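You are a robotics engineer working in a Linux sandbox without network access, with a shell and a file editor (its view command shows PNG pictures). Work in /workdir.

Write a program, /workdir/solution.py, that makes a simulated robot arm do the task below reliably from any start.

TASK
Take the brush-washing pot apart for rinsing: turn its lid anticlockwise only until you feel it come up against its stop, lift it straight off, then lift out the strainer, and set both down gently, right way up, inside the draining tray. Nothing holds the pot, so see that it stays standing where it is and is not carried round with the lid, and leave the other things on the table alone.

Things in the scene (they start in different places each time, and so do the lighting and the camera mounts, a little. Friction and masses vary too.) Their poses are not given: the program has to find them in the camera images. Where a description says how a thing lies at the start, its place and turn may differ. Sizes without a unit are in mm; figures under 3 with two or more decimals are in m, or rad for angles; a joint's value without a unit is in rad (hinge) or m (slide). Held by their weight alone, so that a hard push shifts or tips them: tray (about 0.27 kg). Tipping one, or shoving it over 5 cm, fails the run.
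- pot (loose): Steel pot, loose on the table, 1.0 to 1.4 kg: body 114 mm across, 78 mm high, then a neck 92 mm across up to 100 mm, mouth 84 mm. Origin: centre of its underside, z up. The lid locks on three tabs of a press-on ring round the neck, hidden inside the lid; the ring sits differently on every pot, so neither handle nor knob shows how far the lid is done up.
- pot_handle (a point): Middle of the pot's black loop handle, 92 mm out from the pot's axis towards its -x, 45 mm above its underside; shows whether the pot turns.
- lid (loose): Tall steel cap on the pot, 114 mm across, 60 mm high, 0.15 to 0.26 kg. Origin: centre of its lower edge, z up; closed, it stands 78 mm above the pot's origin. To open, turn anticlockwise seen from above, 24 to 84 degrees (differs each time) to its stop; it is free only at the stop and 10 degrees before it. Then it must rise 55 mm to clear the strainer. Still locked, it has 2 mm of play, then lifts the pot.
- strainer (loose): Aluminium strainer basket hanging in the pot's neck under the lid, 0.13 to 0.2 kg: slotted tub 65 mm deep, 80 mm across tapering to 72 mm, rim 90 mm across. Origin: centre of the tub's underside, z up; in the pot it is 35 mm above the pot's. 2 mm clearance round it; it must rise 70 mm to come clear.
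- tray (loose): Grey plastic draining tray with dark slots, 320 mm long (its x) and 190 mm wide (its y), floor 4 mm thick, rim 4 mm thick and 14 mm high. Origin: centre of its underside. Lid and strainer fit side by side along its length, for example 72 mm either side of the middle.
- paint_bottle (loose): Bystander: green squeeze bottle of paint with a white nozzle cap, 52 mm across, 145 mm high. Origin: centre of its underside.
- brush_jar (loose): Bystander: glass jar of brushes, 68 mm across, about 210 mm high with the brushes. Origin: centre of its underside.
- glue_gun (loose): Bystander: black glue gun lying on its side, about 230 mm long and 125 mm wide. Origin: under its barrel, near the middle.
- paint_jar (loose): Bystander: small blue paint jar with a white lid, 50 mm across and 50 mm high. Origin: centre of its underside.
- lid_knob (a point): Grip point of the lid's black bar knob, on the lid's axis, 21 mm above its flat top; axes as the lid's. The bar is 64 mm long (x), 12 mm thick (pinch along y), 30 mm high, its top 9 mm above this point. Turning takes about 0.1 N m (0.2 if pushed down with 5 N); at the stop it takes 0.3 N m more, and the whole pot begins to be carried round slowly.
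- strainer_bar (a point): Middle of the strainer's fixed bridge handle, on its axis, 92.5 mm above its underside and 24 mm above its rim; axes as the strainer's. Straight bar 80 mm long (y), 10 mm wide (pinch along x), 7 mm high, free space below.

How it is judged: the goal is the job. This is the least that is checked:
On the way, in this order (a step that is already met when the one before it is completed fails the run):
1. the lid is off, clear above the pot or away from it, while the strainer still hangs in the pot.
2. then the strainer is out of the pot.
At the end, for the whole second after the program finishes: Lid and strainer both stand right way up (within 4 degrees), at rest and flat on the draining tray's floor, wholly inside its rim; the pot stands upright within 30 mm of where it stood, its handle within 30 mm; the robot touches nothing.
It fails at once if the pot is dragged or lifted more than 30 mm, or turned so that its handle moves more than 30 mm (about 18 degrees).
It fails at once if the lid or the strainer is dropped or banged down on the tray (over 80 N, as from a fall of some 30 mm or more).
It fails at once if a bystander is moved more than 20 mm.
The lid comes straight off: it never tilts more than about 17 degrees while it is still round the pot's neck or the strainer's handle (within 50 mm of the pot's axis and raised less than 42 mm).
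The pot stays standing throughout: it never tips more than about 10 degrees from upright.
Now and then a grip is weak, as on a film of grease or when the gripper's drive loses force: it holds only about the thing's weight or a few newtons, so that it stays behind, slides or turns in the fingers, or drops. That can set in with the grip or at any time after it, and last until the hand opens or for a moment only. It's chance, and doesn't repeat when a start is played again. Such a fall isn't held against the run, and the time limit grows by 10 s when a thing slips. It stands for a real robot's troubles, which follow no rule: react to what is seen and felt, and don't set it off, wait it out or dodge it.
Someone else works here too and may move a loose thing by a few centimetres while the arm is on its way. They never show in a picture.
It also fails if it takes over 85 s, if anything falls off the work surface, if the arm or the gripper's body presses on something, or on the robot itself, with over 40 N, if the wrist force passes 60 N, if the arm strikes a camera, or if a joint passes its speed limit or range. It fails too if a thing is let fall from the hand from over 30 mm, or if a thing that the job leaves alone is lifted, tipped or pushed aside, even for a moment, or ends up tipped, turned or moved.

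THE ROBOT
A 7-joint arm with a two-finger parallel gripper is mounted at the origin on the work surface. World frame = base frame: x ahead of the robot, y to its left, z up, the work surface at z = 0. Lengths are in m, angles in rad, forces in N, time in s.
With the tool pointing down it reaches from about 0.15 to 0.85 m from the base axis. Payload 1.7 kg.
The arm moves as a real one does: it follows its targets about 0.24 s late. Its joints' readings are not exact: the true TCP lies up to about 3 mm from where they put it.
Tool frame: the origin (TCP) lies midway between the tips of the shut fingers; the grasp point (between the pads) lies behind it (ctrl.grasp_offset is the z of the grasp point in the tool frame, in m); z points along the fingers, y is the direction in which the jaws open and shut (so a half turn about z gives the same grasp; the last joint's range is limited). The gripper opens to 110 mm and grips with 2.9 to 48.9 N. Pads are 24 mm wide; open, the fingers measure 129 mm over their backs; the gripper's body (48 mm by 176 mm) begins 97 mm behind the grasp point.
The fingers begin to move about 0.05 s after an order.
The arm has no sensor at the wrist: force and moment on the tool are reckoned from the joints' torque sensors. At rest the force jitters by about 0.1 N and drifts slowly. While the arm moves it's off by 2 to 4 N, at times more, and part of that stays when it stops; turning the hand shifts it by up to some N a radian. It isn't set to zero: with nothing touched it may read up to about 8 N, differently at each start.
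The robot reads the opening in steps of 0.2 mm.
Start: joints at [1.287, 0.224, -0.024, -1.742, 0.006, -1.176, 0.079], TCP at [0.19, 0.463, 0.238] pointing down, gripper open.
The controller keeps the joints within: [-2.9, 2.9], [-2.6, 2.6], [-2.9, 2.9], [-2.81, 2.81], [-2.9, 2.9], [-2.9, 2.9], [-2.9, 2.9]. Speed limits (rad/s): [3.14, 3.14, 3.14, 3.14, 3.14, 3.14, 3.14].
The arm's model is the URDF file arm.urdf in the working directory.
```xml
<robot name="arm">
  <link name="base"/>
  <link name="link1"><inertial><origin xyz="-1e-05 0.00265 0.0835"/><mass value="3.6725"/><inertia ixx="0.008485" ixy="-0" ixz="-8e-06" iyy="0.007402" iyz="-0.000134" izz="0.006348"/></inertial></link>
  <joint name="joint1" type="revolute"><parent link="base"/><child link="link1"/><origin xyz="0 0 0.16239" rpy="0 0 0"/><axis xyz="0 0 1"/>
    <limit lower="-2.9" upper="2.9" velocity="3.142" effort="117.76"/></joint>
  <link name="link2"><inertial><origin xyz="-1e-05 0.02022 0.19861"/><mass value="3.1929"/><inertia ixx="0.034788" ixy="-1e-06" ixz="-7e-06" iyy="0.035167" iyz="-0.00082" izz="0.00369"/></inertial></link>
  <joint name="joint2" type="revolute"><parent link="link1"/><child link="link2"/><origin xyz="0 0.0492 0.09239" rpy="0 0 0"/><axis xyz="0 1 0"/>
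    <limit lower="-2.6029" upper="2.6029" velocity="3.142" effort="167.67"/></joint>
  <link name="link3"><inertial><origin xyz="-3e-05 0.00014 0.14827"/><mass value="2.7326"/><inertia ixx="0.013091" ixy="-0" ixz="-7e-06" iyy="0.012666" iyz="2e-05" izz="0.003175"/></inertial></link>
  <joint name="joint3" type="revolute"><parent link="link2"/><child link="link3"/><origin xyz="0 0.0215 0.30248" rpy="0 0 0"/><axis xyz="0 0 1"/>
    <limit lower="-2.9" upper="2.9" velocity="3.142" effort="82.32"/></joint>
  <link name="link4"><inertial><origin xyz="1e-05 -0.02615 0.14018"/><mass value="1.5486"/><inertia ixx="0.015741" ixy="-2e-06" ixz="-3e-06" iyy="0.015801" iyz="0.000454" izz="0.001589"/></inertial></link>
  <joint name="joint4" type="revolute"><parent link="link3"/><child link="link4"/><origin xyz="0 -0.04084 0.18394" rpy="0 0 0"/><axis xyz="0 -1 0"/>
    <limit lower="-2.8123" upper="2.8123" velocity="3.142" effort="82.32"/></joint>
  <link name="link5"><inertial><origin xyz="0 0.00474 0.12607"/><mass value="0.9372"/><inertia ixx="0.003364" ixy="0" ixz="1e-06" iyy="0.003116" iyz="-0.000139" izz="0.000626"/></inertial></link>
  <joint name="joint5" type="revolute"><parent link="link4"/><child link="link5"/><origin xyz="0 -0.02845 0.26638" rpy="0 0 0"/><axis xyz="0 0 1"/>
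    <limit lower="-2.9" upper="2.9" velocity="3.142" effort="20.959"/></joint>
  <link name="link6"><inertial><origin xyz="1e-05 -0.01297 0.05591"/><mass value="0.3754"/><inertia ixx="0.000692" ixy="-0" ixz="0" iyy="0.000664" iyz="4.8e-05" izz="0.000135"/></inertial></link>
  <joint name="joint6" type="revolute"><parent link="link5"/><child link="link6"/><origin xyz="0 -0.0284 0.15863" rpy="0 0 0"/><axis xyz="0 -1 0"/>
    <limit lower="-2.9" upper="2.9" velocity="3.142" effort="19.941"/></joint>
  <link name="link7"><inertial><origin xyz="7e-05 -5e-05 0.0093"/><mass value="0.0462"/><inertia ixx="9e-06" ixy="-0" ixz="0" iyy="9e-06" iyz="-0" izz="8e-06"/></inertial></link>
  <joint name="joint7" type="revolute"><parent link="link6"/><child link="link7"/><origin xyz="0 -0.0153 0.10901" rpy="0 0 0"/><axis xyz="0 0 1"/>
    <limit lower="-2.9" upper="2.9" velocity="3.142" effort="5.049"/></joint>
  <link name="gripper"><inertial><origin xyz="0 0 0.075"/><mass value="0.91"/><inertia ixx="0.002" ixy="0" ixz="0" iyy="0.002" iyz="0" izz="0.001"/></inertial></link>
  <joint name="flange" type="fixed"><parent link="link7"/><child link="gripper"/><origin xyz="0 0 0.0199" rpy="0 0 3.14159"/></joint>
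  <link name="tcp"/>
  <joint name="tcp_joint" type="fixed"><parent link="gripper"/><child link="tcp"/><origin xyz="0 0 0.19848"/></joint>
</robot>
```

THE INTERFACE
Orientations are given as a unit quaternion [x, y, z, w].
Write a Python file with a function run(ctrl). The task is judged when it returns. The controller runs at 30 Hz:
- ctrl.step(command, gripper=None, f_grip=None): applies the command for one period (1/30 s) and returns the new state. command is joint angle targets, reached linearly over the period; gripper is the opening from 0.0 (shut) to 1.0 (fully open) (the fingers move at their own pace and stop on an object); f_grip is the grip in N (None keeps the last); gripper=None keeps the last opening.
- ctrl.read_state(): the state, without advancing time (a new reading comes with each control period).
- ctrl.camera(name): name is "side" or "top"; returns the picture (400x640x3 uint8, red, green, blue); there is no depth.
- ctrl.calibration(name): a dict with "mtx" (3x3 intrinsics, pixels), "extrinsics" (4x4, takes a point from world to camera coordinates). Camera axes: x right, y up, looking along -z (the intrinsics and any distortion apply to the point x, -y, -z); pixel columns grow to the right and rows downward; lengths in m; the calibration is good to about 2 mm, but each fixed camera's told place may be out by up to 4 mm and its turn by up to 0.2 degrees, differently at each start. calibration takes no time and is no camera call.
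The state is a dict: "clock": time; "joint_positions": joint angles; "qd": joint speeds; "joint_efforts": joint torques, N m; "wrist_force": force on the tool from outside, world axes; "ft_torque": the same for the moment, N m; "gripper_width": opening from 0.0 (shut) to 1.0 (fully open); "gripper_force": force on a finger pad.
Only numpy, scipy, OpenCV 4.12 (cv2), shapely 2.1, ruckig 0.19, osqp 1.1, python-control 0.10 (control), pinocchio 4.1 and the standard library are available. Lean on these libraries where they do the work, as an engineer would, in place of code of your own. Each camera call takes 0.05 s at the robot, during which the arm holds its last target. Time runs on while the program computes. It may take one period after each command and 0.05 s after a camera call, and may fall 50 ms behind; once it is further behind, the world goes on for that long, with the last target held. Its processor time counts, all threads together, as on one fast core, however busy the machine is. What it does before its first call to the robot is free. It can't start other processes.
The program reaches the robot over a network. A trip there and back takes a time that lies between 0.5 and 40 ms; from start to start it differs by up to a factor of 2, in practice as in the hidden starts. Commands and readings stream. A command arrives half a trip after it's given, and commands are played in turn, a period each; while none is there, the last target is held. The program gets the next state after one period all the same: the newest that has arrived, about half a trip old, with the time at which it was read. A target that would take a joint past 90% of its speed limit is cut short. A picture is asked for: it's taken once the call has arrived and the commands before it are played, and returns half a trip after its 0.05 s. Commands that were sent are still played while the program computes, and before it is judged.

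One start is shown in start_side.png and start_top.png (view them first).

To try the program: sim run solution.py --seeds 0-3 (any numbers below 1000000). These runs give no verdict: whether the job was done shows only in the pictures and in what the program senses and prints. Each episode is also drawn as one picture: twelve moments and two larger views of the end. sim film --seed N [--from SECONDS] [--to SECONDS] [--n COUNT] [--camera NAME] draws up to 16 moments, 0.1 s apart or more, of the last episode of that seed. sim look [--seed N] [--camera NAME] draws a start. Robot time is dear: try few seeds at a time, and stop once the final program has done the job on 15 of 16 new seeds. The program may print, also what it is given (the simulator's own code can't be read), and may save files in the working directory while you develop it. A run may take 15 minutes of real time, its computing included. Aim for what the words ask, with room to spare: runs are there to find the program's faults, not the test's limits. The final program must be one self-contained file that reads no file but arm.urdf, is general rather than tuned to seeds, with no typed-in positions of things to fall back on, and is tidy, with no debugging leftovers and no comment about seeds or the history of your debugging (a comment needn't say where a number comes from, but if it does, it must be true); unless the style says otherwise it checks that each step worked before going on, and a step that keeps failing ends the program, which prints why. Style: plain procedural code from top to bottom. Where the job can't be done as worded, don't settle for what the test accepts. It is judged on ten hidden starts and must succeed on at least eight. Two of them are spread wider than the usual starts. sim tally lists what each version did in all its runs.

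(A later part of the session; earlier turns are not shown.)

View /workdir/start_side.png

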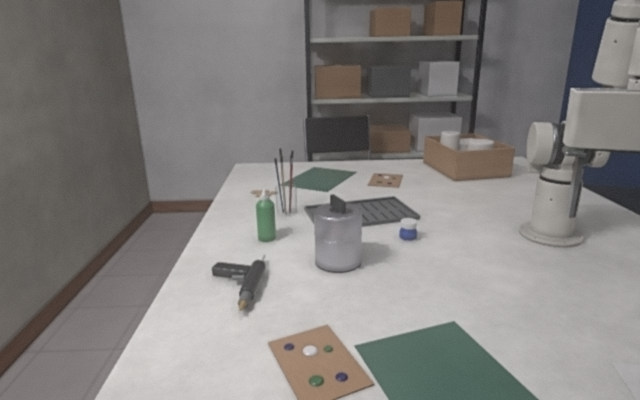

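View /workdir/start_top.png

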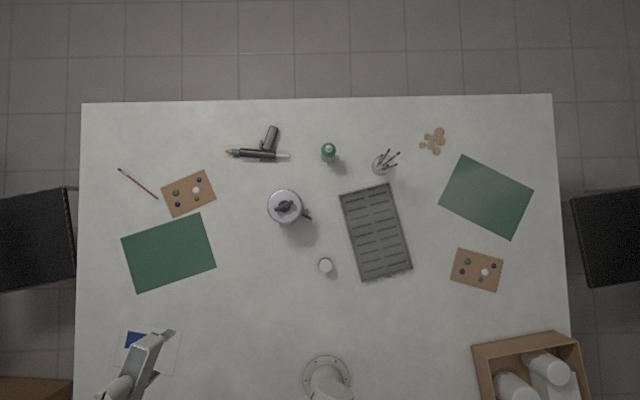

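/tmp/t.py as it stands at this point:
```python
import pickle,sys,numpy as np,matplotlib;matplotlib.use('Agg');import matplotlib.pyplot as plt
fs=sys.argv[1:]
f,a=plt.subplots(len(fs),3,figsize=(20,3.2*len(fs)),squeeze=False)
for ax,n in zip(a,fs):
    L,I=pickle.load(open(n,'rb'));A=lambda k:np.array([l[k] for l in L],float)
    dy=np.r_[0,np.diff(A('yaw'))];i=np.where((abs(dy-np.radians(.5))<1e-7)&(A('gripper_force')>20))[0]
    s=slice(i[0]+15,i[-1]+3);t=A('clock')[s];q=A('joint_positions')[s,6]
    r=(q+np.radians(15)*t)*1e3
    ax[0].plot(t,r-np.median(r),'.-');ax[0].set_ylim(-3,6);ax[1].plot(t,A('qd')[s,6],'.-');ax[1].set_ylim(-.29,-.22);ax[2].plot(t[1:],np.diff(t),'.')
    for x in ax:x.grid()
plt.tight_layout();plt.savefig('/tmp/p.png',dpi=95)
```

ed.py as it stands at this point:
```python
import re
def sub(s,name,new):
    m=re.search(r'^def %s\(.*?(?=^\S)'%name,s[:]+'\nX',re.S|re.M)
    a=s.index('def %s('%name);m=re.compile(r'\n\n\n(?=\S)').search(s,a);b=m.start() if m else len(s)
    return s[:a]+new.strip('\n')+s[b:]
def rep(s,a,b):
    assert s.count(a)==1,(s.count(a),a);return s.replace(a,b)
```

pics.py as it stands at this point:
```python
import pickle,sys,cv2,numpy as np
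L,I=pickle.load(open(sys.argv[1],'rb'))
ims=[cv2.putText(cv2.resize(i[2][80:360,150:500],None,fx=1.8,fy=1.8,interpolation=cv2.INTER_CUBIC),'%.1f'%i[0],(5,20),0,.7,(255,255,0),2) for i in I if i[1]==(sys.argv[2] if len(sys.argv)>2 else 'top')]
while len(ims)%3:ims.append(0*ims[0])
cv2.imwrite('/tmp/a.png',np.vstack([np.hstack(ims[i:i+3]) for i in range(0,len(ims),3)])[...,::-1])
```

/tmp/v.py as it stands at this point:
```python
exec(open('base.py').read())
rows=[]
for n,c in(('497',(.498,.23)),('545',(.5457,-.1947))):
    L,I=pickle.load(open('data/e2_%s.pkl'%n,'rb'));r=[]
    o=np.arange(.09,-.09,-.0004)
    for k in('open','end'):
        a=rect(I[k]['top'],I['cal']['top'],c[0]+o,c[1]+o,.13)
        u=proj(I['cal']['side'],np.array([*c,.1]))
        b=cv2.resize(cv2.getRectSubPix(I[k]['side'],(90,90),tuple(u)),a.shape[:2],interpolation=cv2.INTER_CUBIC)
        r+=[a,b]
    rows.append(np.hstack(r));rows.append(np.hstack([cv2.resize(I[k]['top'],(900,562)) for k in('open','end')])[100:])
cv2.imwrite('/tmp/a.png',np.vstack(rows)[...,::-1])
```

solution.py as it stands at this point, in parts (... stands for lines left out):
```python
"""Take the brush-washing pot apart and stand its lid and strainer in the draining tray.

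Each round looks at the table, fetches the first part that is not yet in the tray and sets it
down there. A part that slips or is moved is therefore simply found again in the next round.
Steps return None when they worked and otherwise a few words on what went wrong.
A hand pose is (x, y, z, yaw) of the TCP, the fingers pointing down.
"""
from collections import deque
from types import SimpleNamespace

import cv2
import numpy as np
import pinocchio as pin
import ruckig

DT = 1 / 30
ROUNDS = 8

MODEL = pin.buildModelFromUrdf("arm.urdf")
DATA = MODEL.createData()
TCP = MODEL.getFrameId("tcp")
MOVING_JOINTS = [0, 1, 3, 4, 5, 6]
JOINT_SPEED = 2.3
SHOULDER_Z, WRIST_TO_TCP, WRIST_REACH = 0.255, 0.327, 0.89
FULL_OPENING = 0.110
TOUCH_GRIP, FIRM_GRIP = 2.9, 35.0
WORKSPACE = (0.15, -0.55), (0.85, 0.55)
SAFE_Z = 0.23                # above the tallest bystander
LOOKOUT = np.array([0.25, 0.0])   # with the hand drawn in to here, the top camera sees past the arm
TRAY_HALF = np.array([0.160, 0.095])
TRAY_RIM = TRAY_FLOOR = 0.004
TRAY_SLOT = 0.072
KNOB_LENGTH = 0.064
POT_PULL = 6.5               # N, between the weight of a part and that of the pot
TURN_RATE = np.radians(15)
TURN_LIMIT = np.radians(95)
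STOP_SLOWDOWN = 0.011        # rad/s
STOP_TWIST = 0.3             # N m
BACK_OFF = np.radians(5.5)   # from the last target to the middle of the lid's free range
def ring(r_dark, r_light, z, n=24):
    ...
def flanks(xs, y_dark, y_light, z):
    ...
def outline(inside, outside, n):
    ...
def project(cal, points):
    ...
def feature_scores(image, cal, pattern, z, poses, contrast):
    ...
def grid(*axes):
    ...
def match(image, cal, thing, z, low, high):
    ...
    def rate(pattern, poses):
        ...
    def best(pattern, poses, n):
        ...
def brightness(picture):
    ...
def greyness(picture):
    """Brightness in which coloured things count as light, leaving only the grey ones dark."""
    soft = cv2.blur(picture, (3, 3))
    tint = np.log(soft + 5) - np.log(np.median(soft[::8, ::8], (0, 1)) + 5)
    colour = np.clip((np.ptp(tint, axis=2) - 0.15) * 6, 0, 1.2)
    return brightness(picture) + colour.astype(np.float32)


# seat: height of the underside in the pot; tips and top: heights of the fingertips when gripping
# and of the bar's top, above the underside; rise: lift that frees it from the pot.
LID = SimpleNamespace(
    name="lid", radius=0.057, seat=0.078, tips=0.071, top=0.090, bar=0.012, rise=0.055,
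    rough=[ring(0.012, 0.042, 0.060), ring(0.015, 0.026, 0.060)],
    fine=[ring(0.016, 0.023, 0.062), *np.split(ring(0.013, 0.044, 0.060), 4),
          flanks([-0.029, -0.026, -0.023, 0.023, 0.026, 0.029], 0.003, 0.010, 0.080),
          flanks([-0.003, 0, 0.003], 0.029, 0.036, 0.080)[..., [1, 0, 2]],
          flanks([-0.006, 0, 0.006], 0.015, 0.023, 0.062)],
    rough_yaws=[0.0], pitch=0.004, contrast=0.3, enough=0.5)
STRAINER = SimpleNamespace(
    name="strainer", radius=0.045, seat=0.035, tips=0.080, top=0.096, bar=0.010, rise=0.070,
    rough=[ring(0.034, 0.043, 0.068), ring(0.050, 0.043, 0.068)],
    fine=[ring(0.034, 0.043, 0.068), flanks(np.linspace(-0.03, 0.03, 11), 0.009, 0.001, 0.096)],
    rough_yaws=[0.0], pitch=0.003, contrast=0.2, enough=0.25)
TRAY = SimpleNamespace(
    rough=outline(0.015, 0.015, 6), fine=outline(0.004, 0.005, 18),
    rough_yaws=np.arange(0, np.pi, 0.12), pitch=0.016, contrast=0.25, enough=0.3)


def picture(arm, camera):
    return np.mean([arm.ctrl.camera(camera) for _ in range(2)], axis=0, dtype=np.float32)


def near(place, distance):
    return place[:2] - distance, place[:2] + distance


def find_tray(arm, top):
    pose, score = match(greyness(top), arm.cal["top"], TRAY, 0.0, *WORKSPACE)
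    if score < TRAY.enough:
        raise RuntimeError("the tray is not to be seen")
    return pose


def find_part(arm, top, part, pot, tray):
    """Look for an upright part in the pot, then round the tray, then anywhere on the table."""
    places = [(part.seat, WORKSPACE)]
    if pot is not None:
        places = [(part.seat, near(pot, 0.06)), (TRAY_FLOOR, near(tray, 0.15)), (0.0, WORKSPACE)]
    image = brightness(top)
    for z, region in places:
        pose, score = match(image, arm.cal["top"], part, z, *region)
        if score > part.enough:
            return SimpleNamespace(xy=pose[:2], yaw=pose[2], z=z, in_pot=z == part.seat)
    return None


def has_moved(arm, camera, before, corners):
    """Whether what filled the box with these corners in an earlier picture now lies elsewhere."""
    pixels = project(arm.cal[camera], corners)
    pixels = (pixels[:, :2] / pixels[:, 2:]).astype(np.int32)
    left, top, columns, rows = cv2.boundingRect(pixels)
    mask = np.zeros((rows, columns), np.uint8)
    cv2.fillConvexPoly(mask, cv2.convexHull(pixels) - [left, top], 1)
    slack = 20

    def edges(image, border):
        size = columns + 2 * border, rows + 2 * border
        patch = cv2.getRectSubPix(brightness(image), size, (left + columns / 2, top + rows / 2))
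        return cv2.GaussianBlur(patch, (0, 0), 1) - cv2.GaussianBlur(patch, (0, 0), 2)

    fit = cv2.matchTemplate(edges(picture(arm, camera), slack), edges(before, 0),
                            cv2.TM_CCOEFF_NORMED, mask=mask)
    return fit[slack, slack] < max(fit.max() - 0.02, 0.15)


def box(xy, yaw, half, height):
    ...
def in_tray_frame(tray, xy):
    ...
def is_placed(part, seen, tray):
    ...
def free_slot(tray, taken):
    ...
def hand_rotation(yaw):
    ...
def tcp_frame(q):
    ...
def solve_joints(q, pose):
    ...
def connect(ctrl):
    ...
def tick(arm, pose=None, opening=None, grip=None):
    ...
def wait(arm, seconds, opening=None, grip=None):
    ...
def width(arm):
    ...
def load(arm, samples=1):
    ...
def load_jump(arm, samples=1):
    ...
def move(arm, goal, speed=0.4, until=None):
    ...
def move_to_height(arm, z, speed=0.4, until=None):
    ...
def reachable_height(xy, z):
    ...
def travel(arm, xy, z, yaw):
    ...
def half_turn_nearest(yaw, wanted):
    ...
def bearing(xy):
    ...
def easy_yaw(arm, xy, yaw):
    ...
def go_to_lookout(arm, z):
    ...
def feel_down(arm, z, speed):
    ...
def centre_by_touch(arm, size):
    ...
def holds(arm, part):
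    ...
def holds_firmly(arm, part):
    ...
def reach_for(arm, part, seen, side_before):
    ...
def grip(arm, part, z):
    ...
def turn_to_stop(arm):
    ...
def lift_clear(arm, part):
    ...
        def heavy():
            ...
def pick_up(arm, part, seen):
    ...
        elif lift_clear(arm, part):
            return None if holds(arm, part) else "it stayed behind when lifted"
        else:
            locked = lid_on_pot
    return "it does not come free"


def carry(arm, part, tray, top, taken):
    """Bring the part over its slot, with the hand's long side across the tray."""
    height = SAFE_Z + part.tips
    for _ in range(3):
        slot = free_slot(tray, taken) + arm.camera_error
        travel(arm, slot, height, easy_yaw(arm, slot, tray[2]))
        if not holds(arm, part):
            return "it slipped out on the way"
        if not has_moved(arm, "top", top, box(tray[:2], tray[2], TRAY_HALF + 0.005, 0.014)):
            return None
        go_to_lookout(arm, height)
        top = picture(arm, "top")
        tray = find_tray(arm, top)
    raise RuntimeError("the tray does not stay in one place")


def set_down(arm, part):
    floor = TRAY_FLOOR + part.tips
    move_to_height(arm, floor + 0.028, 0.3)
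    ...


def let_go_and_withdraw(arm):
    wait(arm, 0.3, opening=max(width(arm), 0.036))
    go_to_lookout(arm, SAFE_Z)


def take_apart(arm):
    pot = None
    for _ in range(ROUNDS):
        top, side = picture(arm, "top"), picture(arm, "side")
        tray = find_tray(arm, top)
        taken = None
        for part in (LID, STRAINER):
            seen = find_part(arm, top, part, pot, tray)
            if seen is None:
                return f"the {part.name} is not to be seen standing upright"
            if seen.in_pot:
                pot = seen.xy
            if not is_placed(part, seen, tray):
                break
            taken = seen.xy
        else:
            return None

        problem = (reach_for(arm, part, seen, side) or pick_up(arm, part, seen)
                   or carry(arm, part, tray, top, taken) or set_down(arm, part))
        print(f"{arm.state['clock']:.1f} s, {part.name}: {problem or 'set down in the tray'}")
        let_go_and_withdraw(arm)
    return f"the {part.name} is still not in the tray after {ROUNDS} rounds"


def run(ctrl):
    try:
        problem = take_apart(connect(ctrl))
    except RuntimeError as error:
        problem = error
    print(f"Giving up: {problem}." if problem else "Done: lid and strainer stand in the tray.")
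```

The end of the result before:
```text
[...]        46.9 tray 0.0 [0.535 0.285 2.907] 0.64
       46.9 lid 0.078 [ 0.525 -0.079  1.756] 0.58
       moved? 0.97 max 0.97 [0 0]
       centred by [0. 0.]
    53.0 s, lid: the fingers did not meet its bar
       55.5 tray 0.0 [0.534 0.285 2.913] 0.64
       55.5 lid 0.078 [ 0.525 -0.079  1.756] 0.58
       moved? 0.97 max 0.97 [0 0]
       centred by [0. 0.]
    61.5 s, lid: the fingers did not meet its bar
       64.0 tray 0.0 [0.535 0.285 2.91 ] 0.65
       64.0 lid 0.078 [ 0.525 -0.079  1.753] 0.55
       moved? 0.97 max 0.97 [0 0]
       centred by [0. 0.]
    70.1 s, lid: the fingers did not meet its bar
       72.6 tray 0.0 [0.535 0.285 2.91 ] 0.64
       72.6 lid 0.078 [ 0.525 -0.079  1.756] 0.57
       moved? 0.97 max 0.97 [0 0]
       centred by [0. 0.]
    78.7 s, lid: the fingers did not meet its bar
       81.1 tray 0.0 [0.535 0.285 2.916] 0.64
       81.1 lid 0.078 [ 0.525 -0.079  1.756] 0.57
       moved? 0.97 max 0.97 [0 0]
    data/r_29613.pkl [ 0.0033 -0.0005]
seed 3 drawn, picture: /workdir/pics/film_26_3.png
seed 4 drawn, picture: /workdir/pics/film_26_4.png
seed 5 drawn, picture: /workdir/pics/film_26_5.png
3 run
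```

```bash
cd /workdir; cat > /tmp/t.py <<'E'
exec(open('base.py').read())
S={'239153':((.625,.08),(.557,-.126),(.415,-.114)),'4551':((.526,-.143),(.542,.236),(.4,.257)),'25352':((.579,.162),(.532,-.097),(.39,-.074)),'29613':((.484,-.13),(.6,.27),(.465,.3))}
rows=[]
o=np.arange(.1,-.1,-.0006)
for n,(pot,st,lid) in S.items():
    L,I=pickle.load(open('data/r_%s.pkl'%n,'rb'));T=[i for i in I if i[1]=='top'];cal=T[0][3]
    f=lambda i,c,z:cv2.convertScaleAbs(rect(T[i][2],cal,c[0]+o,c[1]+o,z),alpha=1.4)
    rows.append(np.hstack([f(0,pot,.138),f(1,pot,.103),f(-1,pot,.1),f(-1,st,.07),f(-1,lid,.064)]))
cv2.imwrite('/tmp/a.png',np.vstack(rows)[...,::-1])
E
python /tmp/t.py
```

View /tmp/a.png

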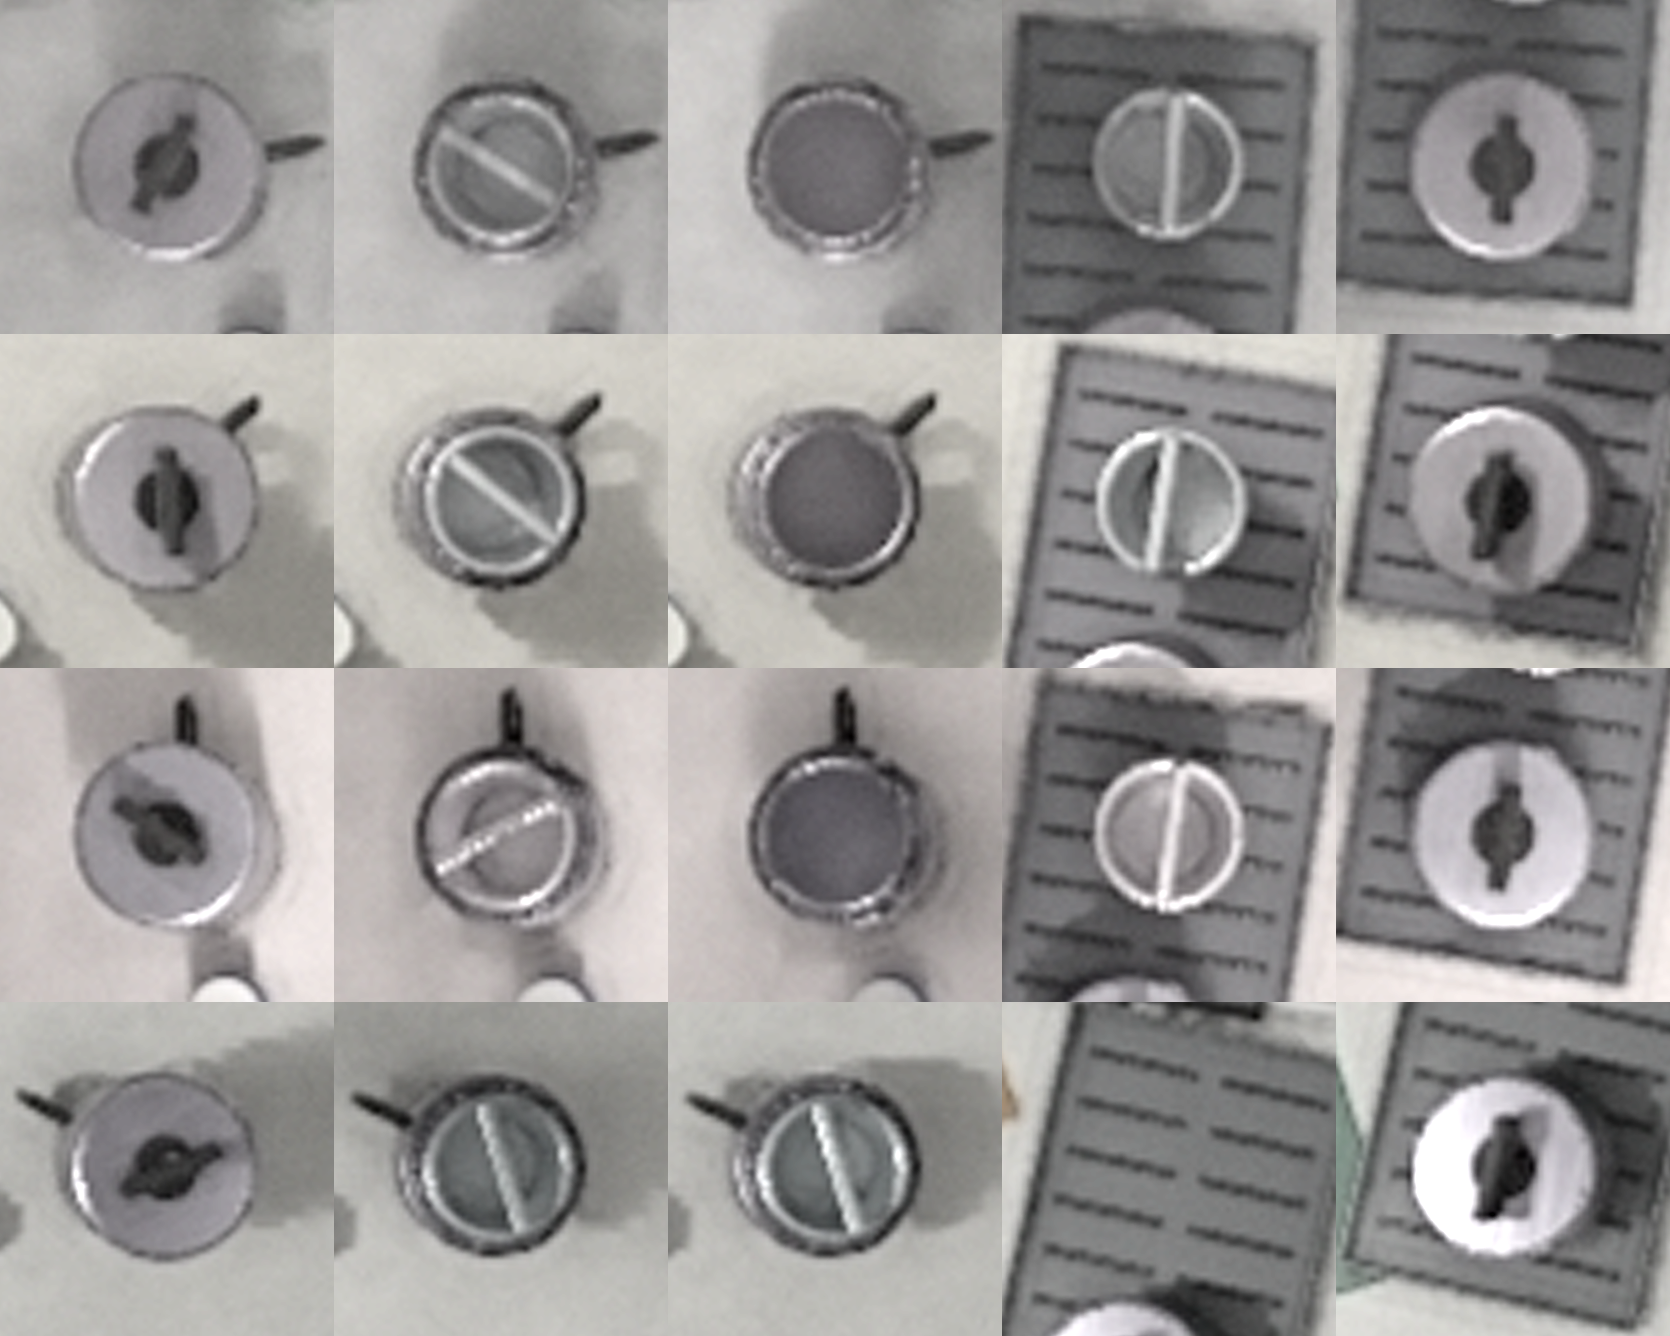

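```bash
cd /workdir; cat > /tmp/ev.py <<'E'
exec(open('solution.py').read());import pickle,copy
S={'239153':((.625,.08),(.557,-.126),(.415,-.114)),'4551':((.526,-.143),(.542,.236),(.4,.257)),'25352':((.579,.162),(.532,-.097),(.39,-.074)),'29613':((.484,-.13),None,(.465,.3))}
C=[]
for n,(pot,st,lid) in S.items():
    L,I=pickle.load(open('data/r_%s.pkl'%n,'rb'));T=[i for i in I if i[1]=='top'];cal=T[0][3]
    op=[i for i in T if i[0]>25][0]
    C+=[('lid',T[0][2],cal,pot,.078),('lid',op[2],cal,lid,.004),('lid',T[-1][2],cal,lid,.004),('str',op[2],cal,pot,.035)]
    if st:C+=[('str',T[-1][2],cal,st,.004)]
for n,c in(('497',(.498,.23)),('545',(.5457,-.1947))):
    L,I=pickle.load(open('data/e2_%s.pkl'%n,'rb'));C+=[('str',I['end']['top'],I['cal']['top'],c,.035),('lid',I['end']['top'],I['cal']['top'],(.33,c[1]),0)]
for s in range(18):
    d=pickle.load(open('data/s%d.pkl'%s,'rb'));im=d['top'][0];cal=d['cal']['top']
    C+=[('lid',im,cal,match(brightness(im),cal,LID,.078,*WORKSPACE)[0][:2],.078)]
def ev(kind,th):
    R=[]
    for k,im,cal,c,z in C:
        if k!=kind:continue
        b=brightness(im);c=np.array(c);p,t=match(b,cal,th,z,*near(c,.06));g,tg=match(b,cal,th,z,*WORKSPACE)
        ok=np.linalg.norm(g[:2]-c)<.008 and np.linalg.norm(p[:2]-c)<.008
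        u=project(cal,np.r_[c,z+.07]);u=(u[:2]/u[2]).astype(int);b2=b.copy();cv2.circle(b2,tuple(map(int,u)),13,float(np.median(b[u[1]-13:u[1]+13,u[0]-13:u[0]+13])),-1);f=0
        for x in np.arange(.15,.85,.175):
            for y in np.arange(-.55,.55,.22):
                q,sc=match(b2,cal,th,z,(x,y),(x+.175,y+.22))
                if np.linalg.norm(q[:2]-c)>.06:f=max(f,sc)
        R.append((t if ok else -t,f))
    R=np.array(R);print(' true',R[:,0].round(2),'\n false',R[:,1].round(2),'gap',(R[:,0]-R[:,1]).min().round(2))
def V(b,**k):
    t=copy.copy(b);t.__dict__.update(k);return t
E
cat > /tmp/t.py <<'E'
exec(open('/tmp/ev.py').read())
fl=flanks(np.linspace(-.032,.032,12),.008,.0,.096)
for con in(.2,.1,.05):
    print('str',con);ev('str',V(STRAINER,contrast=con,fine=[*np.split(ring(.036,.043,.068,32),2),fl[0:12:2],fl[1:12:2],fl[12::2],fl[13::2]]))
    ev('str',V(STRAINER,contrast=con,fine=[ring(.036,.043,.068,32),ring(.050,.043,.068,32),fl[::2],fl[1::2]]))
bf=flanks([-.029,-.026,-.023,.023,.026,.029],.003,.011,.08);en=flanks([-.003,0,.003],.028,.037,.08)[...,[1,0,2]];bo=flanks([-.008,-.004,0,.004,.008],.014,.024,.062)
for con in(.3,.45):
    print('lid',con);ev('lid',V(LID,contrast=con))
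    ev('lid',V(LID,contrast=con,fine=[*np.split(ring(.013,.044,.06),4),bf[:6],bf[6:],en[::2],en[1::2],bo[::2],bo[1::2]]))
E
OMP_NUM_THREADS=1 python /tmp/t.py
```

```text
str 0.2
 true [0.27 0.38 0.82 0.56 0.04 0.75 0.14 0.   0.78] 
 false [0.21 0.12 0.22 0.15 0.27 0.25 0.24 0.25 0.19] gap -0.25
 true [0.47 0.55 0.86 0.61 0.17 0.78 0.51 0.32 0.79] 
 false [0.2  0.16 0.11 0.11 0.15 0.17 0.16 0.03 0.18] gap 0.02
str 0.1
 true [0.45 0.59 0.88 0.68 0.06 0.86 0.32 0.07 0.85] 
 false [0.3  0.33 0.26 0.33 0.39 0.35 0.44 0.45 0.38] gap -0.38
 true [0.59 0.73 0.93 0.7  0.22 0.86 0.58 0.41 0.87] 
 false [0.31 0.25 0.19 0.14 0.23 0.12 0.23 0.3  0.27] gap -0.01
str 0.05
 true [0.5  0.7  0.88 0.74 0.11 0.85 0.37 0.1  0.87] 
 false [0.42 0.35 0.66 0.54 0.42 0.53 0.61 0.6  0.55] gap -0.49
 true [0.65 0.83 0.94 0.73 0.26 0.91 0.62 0.47 0.91] 
 false [0.4  0.28 0.25 0.25 0.28 0.15 0.28 0.33 0.36] gap -0.02
lid 0.3
 true [0.79 0.83 0.83 0.84 0.8  0.83 0.85 0.85 0.85 0.88 0.88 0.89 0.79 0.8
 0.86 0.76 0.93 0.83 0.85 0.9  0.8  0.87 0.76 0.91 0.74 0.86 0.83 0.8
 0.89 0.77 0.92 0.82] 
 false [0.33 0.43 0.49 0.62 0.67 0.67 0.53 0.53 0.53 0.45 0.52 0.51 0.53 0.54
 0.48 0.49 0.54 0.61 0.56 0.5  0.33 0.57 0.57 0.53 0.43 0.48 0.48 0.57
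 0.51 0.53 0.6  0.55] gap 0.12
 true [0.93 0.96 0.95 0.97 0.95 0.96 0.92 0.98 0.99 0.97 0.99 0.99 0.95 0.96
 0.96 0.9  0.99 0.97 0.92 0.96 0.93 0.85 0.98 0.92 0.77 0.88 0.96 0.95
 0.97 0.9  1.   0.88] 
 false [0.53 0.4  0.38 0.65 0.66 0.67 0.53 0.5  0.55 0.52 0.61 0.62 0.53 0.55
 0.45 0.64 0.54 0.62 0.55 0.47 0.52 0.62 0.56 0.61 0.53 0.66 0.56 0.53
 0.77 0.65 0.6  0.41] gap 0.2
lid 0.45
 true [0.72 0.75 0.75 0.78 0.74 0.76 0.78 0.81 0.8  0.82 0.81 0.81 0.74 0.76
 0.83 0.71 0.87 0.78 0.78 0.84 0.72 0.73 0.73 0.82 0.65 0.75 0.79 0.73
 0.84 0.71 0.85 0.73] 
 false [0.28 0.41 0.38 0.56 0.49 0.45 0.4  0.46 0.49 0.38 0.42 0.46 0.5  0.33
 0.48 0.37 0.51 0.54 0.49 0.44 0.29 0.54 0.54 0.54 0.33 0.4  0.39 0.48
 0.43 0.45 0.4  0.35] gap 0.19
 true [0.8  0.85 0.85 0.87 0.85 0.87 0.79 0.93 0.93 0.89 0.96 0.96 0.86 0.86
 0.87 0.76 0.94 0.88 0.78 0.88 0.8  0.69 0.91 0.79 0.6  0.71 0.88 0.85
 0.89 0.76 0.97 0.74] 
 false [0.22 0.33 0.32 0.49 0.52 0.58 0.51 0.47 0.52 0.38 0.45 0.45 0.56 0.53
 0.48 0.36 0.54 0.47 0.51 0.37 0.24 0.49 0.56 0.59 0.39 0.48 0.43 0.55
 0.53 0.48 0.52 0.3 ] gap 0.2
```

```bash
cd /workdir; cat > /tmp/t.py <<'E'
exec(open('/tmp/ev.py').read())
fl=flanks(np.linspace(-.032,.032,12),.008,.0,.096)
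for con in(.15,.08):
  for r in (.024,.035):
    print('str',con,r)
    ev('str',V(STRAINER,contrast=con,fine=[ring(r,.043,.068,32),ring(.050,.043,.068,32),fl[::2],fl[1::2]]))
    ev('str',V(STRAINER,contrast=con,fine=[np.r_[ring(r,.043,.068,32),ring(.050,.043,.068,32)],fl[::2],fl[1::2]]))
E
OMP_NUM_THREADS=1 python /tmp/t.py
```

```text
str 0.15 0.024
 true [0.52 0.61 0.84 0.69 0.36 0.86 0.53 0.57 0.88] 
 false [0.25 0.31 0.15 0.12 0.33 0.15 0.22 0.26 0.27] gap 0.03
 true [0.68 0.8  0.9  0.79 0.67 0.93 0.76 0.77 0.9 ] 
 false [0.28 0.39 0.37 0.38 0.3  0.32 0.32 0.38 0.46] gap 0.37
str 0.15 0.035
 true [0.56 0.69 0.91 0.68 0.24 0.85 0.57 0.41 0.86] 
 false [0.25 0.21 0.13 0.12 0.2  0.17 0.2  0.27 0.25] gap 0.04
 true [0.7  0.84 0.94 0.78 0.61 0.92 0.77 0.69 0.89] 
 false [0.26 0.26 0.16 0.18 0.3  0.14 0.21 0.29 0.25] gap 0.32
str 0.08 0.024
 true [0.62 0.74 0.9  0.73 0.39 0.92 0.59 0.64 0.95] 
 false [0.34 0.31 0.16 0.14 0.24 0.13 0.21 0.31 0.33] gap 0.15
 true [0.78 0.87 0.94 0.83 0.68 0.96 0.79 0.82 0.97] 
 false [0.4  0.47 0.39 0.41 0.37 0.3  0.31 0.47 0.56] gap 0.31
str 0.08 0.035
 true [0.62 0.8  0.94 0.73 0.27 0.9  0.61 0.47 0.9 ] 
 false [0.33 0.3  0.21 0.17 0.29 0.12 0.2  0.31 0.33] gap -0.02
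 true [0.77 0.9  0.97 0.83 0.63 0.95 0.8  0.73 0.94] 
 false [0.22 0.17 0.28 0.24 0.37 0.25 0.24 0.37 0.34] gap 0.26
```

```bash
cd /workdir; python - <<'E'
from ed import *
s=open('solution.py').read()
a=s.index('# seat: height');b=s.index('TRAY = Simple')
s=s[:a]+'''KNOB_SIDES = flanks([-0.029, -0.026, -0.023, 0.023, 0.026, 0.029], 0.003, 0.011, 0.080)
KNOB_ENDS = flanks([-0.003, 0, 0.003], 0.028, 0.037, 0.080)[..., [1, 0, 2]]
KNOB_BOSS = flanks(np.linspace(-0.008, 0.008, 5), 0.014, 0.024, 0.062)
BRIDGE_SIDES = flanks(np.linspace(-0.032, 0.032, 12), 0.008, 0.0, 0.096)
STRAINER_RIM = np.r_[ring(0.030, 0.043, 0.068), ring(0.050, 0.043, 0.068)]

# seat: height of the underside when in the pot; tips, top: height above the underside of the
# gripping fingertips and of the bar's top; bar: its thickness; rise: the lift that frees the part.
# The rough pattern is tried every pitch metres, then the fine one has to score enough.
LID = SimpleNamespace(
    name="lid", radius=0.057, seat=0.078, tips=0.071, top=0.090, bar=0.012, rise=0.055,
    rough=[ring(0.012, 0.042, 0.060), ring(0.015, 0.026, 0.060)], rough_yaws=[0.0], pitch=0.004,
    fine=[*np.split(ring(0.013, 0.044, 0.060), 4), *np.split(KNOB_SIDES, 2),
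          KNOB_ENDS[::2], KNOB_ENDS[1::2], KNOB_BOSS[::2], KNOB_BOSS[1::2]],
    contrast=0.35, enough=0.55)
STRAINER = SimpleNamespace(
    name="strainer", radius=0.045, seat=0.035, tips=0.080, top=0.096, bar=0.010, rise=0.070,
    rough=[STRAINER_RIM], rough_yaws=[0.0], pitch=0.003,
    fine=[STRAINER_RIM, BRIDGE_SIDES[::2], BRIDGE_SIDES[1::2]],
    contrast=0.12, enough=0.4)
TRAY = SimpleNamespace(
    rough=outline(0.015, 0.015, 6), rough_yaws=np.arange(0, np.pi, 0.12), pitch=0.016,
    fine=outline(0.004, 0.005, 18), contrast=0.25, enough=0.3)
'''+s[s.index('\n\ndef picture'):]
s=sub(s,'find_part','''
def find_part(arm, top, part, pot, tray):
    """The best sighting of an upright part: in the pot, in the tray or anywhere on the table."""
    places = [(part.seat, WORKSPACE)]
    if pot is not None:
        places = [(part.seat, near(pot, 0.05)), (TRAY_FLOOR, near(tray, 0.15)), (0.0, WORKSPACE)]
    image, sightings = brightness(top), []
    for z, region in places:
        pose, score = match(image, arm.cal["top"], part, z, *region)
        in_pot = z == part.seat
        if score > part.enough and (in_pot or np.linalg.norm(pose[:2] - pot) > 0.075):
            sightings.append(SimpleNamespace(xy=pose[:2], yaw=pose[2], z=z, in_pot=in_pot, score=score))
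    if not sightings:
        raise RuntimeError(f"the {part.name} is not to be seen standing upright")
    return max(sightings, key=lambda seen: seen.score)
''')
s=rep(s,"fit.max() - 0.02","fit.max() - 0.05")
s=sub(s,'carry','''
def carry(arm, part, tray, top, taken):
    """Bring the part over its slot, with the hand's long side across the tray."""
    height = SAFE_Z + part.tips
    slot = free_slot(tray, taken) + arm.camera_error
    travel(arm, slot, height, easy_yaw(arm, slot, tray[2]))
    outline_box = box(tray[:2], tray[2], TRAY_HALF + 0.005, 0.014)
    if holds(arm, part) and has_moved(arm, "top", top, outline_box):
        go_to_lookout(arm, height)
        tray = find_tray(arm, picture(arm, "top"))
        slot = free_slot(tray, taken) + arm.camera_error
        travel(arm, slot, height, easy_yaw(arm, slot, tray[2]))
    return None if holds(arm, part) else "it slipped out on the way"
''')
s=sub(s,'take_apart','''
def take_apart(arm):
    pot, tries = None, Counter()
    while True:
        top, side = picture(arm, "top"), picture(arm, "side")
        tray = find_tray(arm, top)
        taken = None
        for part in (LID, STRAINER):
            seen = find_part(arm, top, part, pot, tray)
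            if seen.in_pot:
                pot = seen.xy
            if not is_placed(part, seen, tray):
                break
            taken = seen.xy
        else:
            return

        if tries[part.name] == TRIES:
            raise RuntimeError(f"the {part.name} is still not in the tray after {TRIES} tries")
        tries[part.name] += 1
        problem = (reach_for(arm, part, seen, side) or pick_up(arm, part, seen)
                   or carry(arm, part, tray, top, taken) or set_down(arm, part))
        print(f"{arm.state['clock']:.1f} s, {part.name}: {problem or 'set down in the tray'}")
        let_go_and_withdraw(arm)
''')
s=sub(s,'run','''
def run(ctrl):
    try:
        take_apart(connect(ctrl))
        print("Done: lid and strainer stand in the tray.")
    except RuntimeError as why:
        print(f"Giving up: {why}.")
''')+'\n'
s=rep(s,'ROUNDS = 8','TRIES = 4');s=rep(s,'import deque','import Counter, deque')
open('solution.py','w').write(s)
E
cat > /tmp/t.py <<'E'
exec(open('/tmp/ev.py').read())
ev('str',STRAINER);ev('lid',LID)
E
OMP_NUM_THREADS=1 python /tmp/t.py; sim run dev.py --seeds 20-25 > /tmp/o.txt; grep -vE "^ +[0-9.]+ (tray|lid|strainer) 0.0 " /tmp/o.txt
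```

```text
 true [0.76 0.85 0.95 0.82 0.66 0.95 0.83 0.74 0.93] 
 false [0.28 0.35 0.3  0.3  0.34 0.3  0.33 0.4  0.38] gap 0.32
 true [0.89 0.93 0.92 0.94 0.92 0.93 0.88 0.97 0.97 0.95 0.98 0.99 0.92 0.93
 0.93 0.85 0.97 0.94 0.88 0.94 0.89 0.79 0.96 0.88 0.71 0.82 0.94 0.92
 0.94 0.86 0.99 0.83] 
 false [0.48 0.35 0.39 0.6  0.61 0.67 0.53 0.49 0.54 0.48 0.56 0.55 0.53 0.54
 0.45 0.63 0.54 0.58 0.55 0.44 0.27 0.57 0.57 0.6  0.51 0.52 0.51 0.55
 0.7  0.6  0.57 0.36] gap 0.21
seed 20: ran (50.5 s, 0.32 s of it while the program computed)
  peaks (forces smoothed over 0.04 s; joint_speed as a share of its limit): {'wrist_N': 9.95, 'joint_speed': 0.62}; upsets: ['tray was moved 26 mm at 23.2 s']
  printed:
       0.0 lid 0.078 [ 0.436 -0.151  1.643] 0.88
       moved? 0.93 max 0.93 [0 0]
       centred by [-0.2  2.6]
       centred by [2.1 0.1]
       18.1 turned 53.0 dip 0.035 dT -0.45
       moved? 0.73 max 0.73 [0 0]
    26.4 s, lid: set down in the tray
       28.9 lid 0.078 [ 0.466 -0.096  2.291] 0.09
       28.9 lid 0.004 [0.434 0.198 0.209] 0.94
       28.9 strainer 0.035 [ 0.435 -0.152  1.688] 0.75
       28.9 strainer 0.004 [0.432 0.188 0.271] 0.08
       moved? 0.92 max 0.92 [0 0]
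       centred by [2.  0.2]
       moved? 0.80 max 0.80 [0 0]
    46.1 s, strainer: set down in the tray
       48.9 lid 0.078 [ 0.444 -0.165  0.072] 0.08
       48.9 lid 0.004 [0.434 0.198 0.189] 0.95
       48.9 strainer 0.035 [ 0.42  -0.144  1.9  ] 0.21
       48.9 strainer 0.004 [0.553 0.246 0.25 ] 0.87
    Done: lid and strainer stand in the tray.
    data/r_248343.pkl [0.0019 0.0027]
seed 21: ran (48.83 s, 0.31 s of it while the program computed)
  peaks (forces smoothed over 0.04 s; joint_speed as a share of its limit): {'wrist_N': 8.67, 'joint_speed': 0.62}
  printed:
       0.0 lid 0.078 [0.464 0.134 2.424] 0.77
       moved? 0.92 max 0.92 [0 0]
       centred by [ 0.8 -0.7]
       centred by [-1.3 -1.4]
       16.1 turned 63.5 dip 0.033 dT -0.43
       moved? 0.63 max 0.63 [0 0]
    24.4 s, lid: set down in the tray
       27.2 lid 0.078 [0.471 0.152 2.214] 0.18
       27.2 lid 0.004 [ 0.537 -0.196  2.936] 0.75
       27.2 strainer 0.035 [0.465 0.136 2.75 ] 0.83
       27.2 strainer 0.004 [ 0.543 -0.19   0.205] 0.19
       moved? 0.94 max 0.94 [0 0]
       centred by [-0.8 -1.8]
       moved? 0.63 max 0.63 [0 0]
    44.1 s, strainer: set down in the tray
       47.2 lid 0.078 [0.447 0.153 0.467] 0.34
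       47.2 lid 0.004 [ 0.537 -0.197  2.93 ] 0.79
       47.2 strainer 0.035 [0.46  0.088 2.538] 0.18
       47.2 strainer 0.004 [ 0.68  -0.225  2.982] 0.81
    Done: lid and strainer stand in the tray.
    data/r_87139.pkl [-0.0005 -0.0021]
seed 22: ran (48.9 s, 0.39 s of it while the program computed)
  peaks (forces smoothed over 0.04 s; joint_speed as a share of its limit): {'wrist_N': 8.85, 'joint_speed': 0.62}
  printed:
       0.0 lid 0.078 [ 0.57  -0.037  2.158] 0.94
       moved? 0.87 max 0.87 [0 0]
       centred by [0. 0.]
       centred by [3.9 2.6]
       17.1 turned 58.5 dip 0.016 dT -0.32
       moved? 0.70 max 0.70 [0 0]
    25.3 s, lid: set down in the tray
       28.0 lid 0.078 [ 0.541 -0.088  1.912] 0.13
       28.0 lid 0.004 [0.505 0.261 0.159] 0.97
       28.0 strainer 0.035 [ 0.571 -0.036  2.646] 0.81
       28.0 strainer 0.004 [0.448 0.199 1.824] 0.33
       moved? 0.93 max 0.93 [0 0]
       centred by [-0.4 -0.8]
       moved? 0.83 max 0.83 [0 0]
    44.2 s, strainer: set down in the tray
       47.2 lid 0.078 [ 0.545 -0.01   0.437] 0.15
       47.2 lid 0.004 [0.505 0.261 0.166] 0.97
       47.2 strainer 0.035 [ 0.528 -0.03   1.133] 0.13
       47.2 strainer 0.004 [0.656 0.286 0.138] 0.92
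    Done: lid and strainer stand in the tray.
    data/r_139492.pkl [0.0039 0.0026]
seed 23: ran (49.8 s, 0.38 s of it while the program computed)
  peaks (forces smoothed over 0.04 s; joint_speed as a share of its limit): {'wrist_N': 10.6, 'joint_speed': 0.62}; upsets: ['tray was moved 27 mm at 2.6 s']
  printed:
       0.0 lid 0.078 [0.609 0.111 2.79 ] 0.96
       moved? 0.76 max 0.76 [0 0]
       centred by [ 1.  -0.4]
       centred by [1.3 3.7]
       16.4 turned 48.5 dip 0.030 dT -0.39
       moved? -0.12 max 0.53 [-6 -5]
    26.7 s, lid: set down in the tray
       29.3 lid 0.078 [0.63  0.136 2.49 ] 0.36
       29.3 lid 0.004 [ 0.472 -0.065  3.032] 0.96
       29.3 strainer 0.035 [0.611 0.11  0.28 ] 0.81
       29.3 strainer 0.004 [0.607 0.07  2.73 ] 0.36
       moved? 0.97 max 0.97 [0 0]
       centred by [-0.4  1.3]
       moved? 0.26 max 0.26 [0 0]
    45.2 s, strainer: set down in the tray
       48.1 lid 0.078 [0.622 0.121 2.48 ] 0.12
       48.1 lid 0.004 [ 0.472 -0.065  3.032] 0.95
       48.1 strainer 0.035 [0.612 0.109 2.884] -0.16
       48.1 strainer 0.004 [ 0.616 -0.086  3.044] 0.91
    Done: lid and strainer stand in the tray.
    data/r_197169.pkl [0.0023 0.0033]
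seed 24: ran (52.29 s, 0.32 s of it while the program computed)
  peaks (forces smoothed over 0.04 s; joint_speed as a share of its limit): {'wrist_N': 13.65, 'joint_speed': 0.73}; upsets: ['tray was moved 35 mm at 1.7 s']
  printed:
       0.0 lid 0.078 [ 0.439 -0.076  3.   ] 0.93
       moved? 0.90 max 0.90 [0 0]
       centred by [ 6.6 -0.9]
       centred by [-0.4 -2.8]
       19.0 turned 69.0 dip 0.037 dT -0.34
       moved? 0.20 max 0.62 [9 4]
    29.2 s, lid: set down in the tray
       31.6 lid 0.078 [ 0.468 -0.123  2.923] 0.15
       31.6 lid 0.004 [0.375 0.142 2.953] 0.89
       31.6 strainer 0.035 [ 0.44  -0.073 -0.062] 0.78
       31.6 strainer 0.004 [0.314 0.088 1.58 ] 0.33
       moved? 0.97 max 0.97 [0 0]
       centred by [-0.1 -2. ]
       moved? 0.69 max 0.69 [0 0]
    48.0 s, strainer: set down in the tray
       50.7 lid 0.078 [ 0.414 -0.067  1.174] 0.21
       50.7 lid 0.004 [0.375 0.142 2.953] 0.88
       50.7 strainer 0.035 [ 0.463 -0.111  0.057] 0.22
       50.7 strainer 0.004 [0.515 0.116 2.927] 0.79
    Done: lid and strainer stand in the tray.
    data/r_19816.pkl [ 0.0062 -0.0037]
seed 25: ran (48.73 s, 0.3 s of it while the program computed)
  peaks (forces smoothed over 0.04 s; joint_speed as a share of its limit): {'wrist_N': 9.35, 'joint_speed': 0.62}
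  printed:
       0.0 lid 0.078 [0.51  0.13  2.816] 0.76
       moved? 0.92 max 0.92 [0 0]
       centred by [ 5.5 -1.9]
       centred by [0.8 2.4]
       16.2 turned 35.5 dip 0.036 dT -0.38
       moved? 0.79 max 0.79 [0 0]
    24.7 s, lid: set down in the tray
       27.4 lid 0.078 [0.507 0.159 0.113] 0.10
       27.4 lid 0.004 [ 0.375 -0.289  0.182] 0.68
       27.4 strainer 0.035 [0.512 0.127 0.72 ] 0.82
       27.4 strainer 0.004 [ 0.339 -0.351  1.75 ] 0.22
       moved? 0.96 max 0.96 [0 0]
       centred by [-1.6  1.8]
       moved? 0.62 max 0.62 [0 0]
    44.4 s, strainer: set down in the tray
       47.1 lid 0.078 [0.525 0.152 2.504] 0.08
       47.1 lid 0.004 [ 0.374 -0.289  0.194] 0.69
       47.1 strainer 0.035 [0.501 0.163 0.5  ] 0.21
       47.1 strainer 0.004 [ 0.52  -0.269  0.208] 0.76
    Done: lid and strainer stand in the tray.
    data/r_80016.pkl [0.0063 0.0005]
seed 20 drawn, picture: /workdir/pics/film_32_20.png
seed 21 drawn, picture: /workdir/pics/film_32_21.png
seed 22 drawn, picture: /workdir/pics/film_32_22.png
seed 23 drawn, picture: /workdir/pics/film_32_23.png
seed 24 drawn, picture: /workdir/pics/film_32_24.png
seed 25 drawn, picture: /workdir/pics/film_32_25.png
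6 run
```

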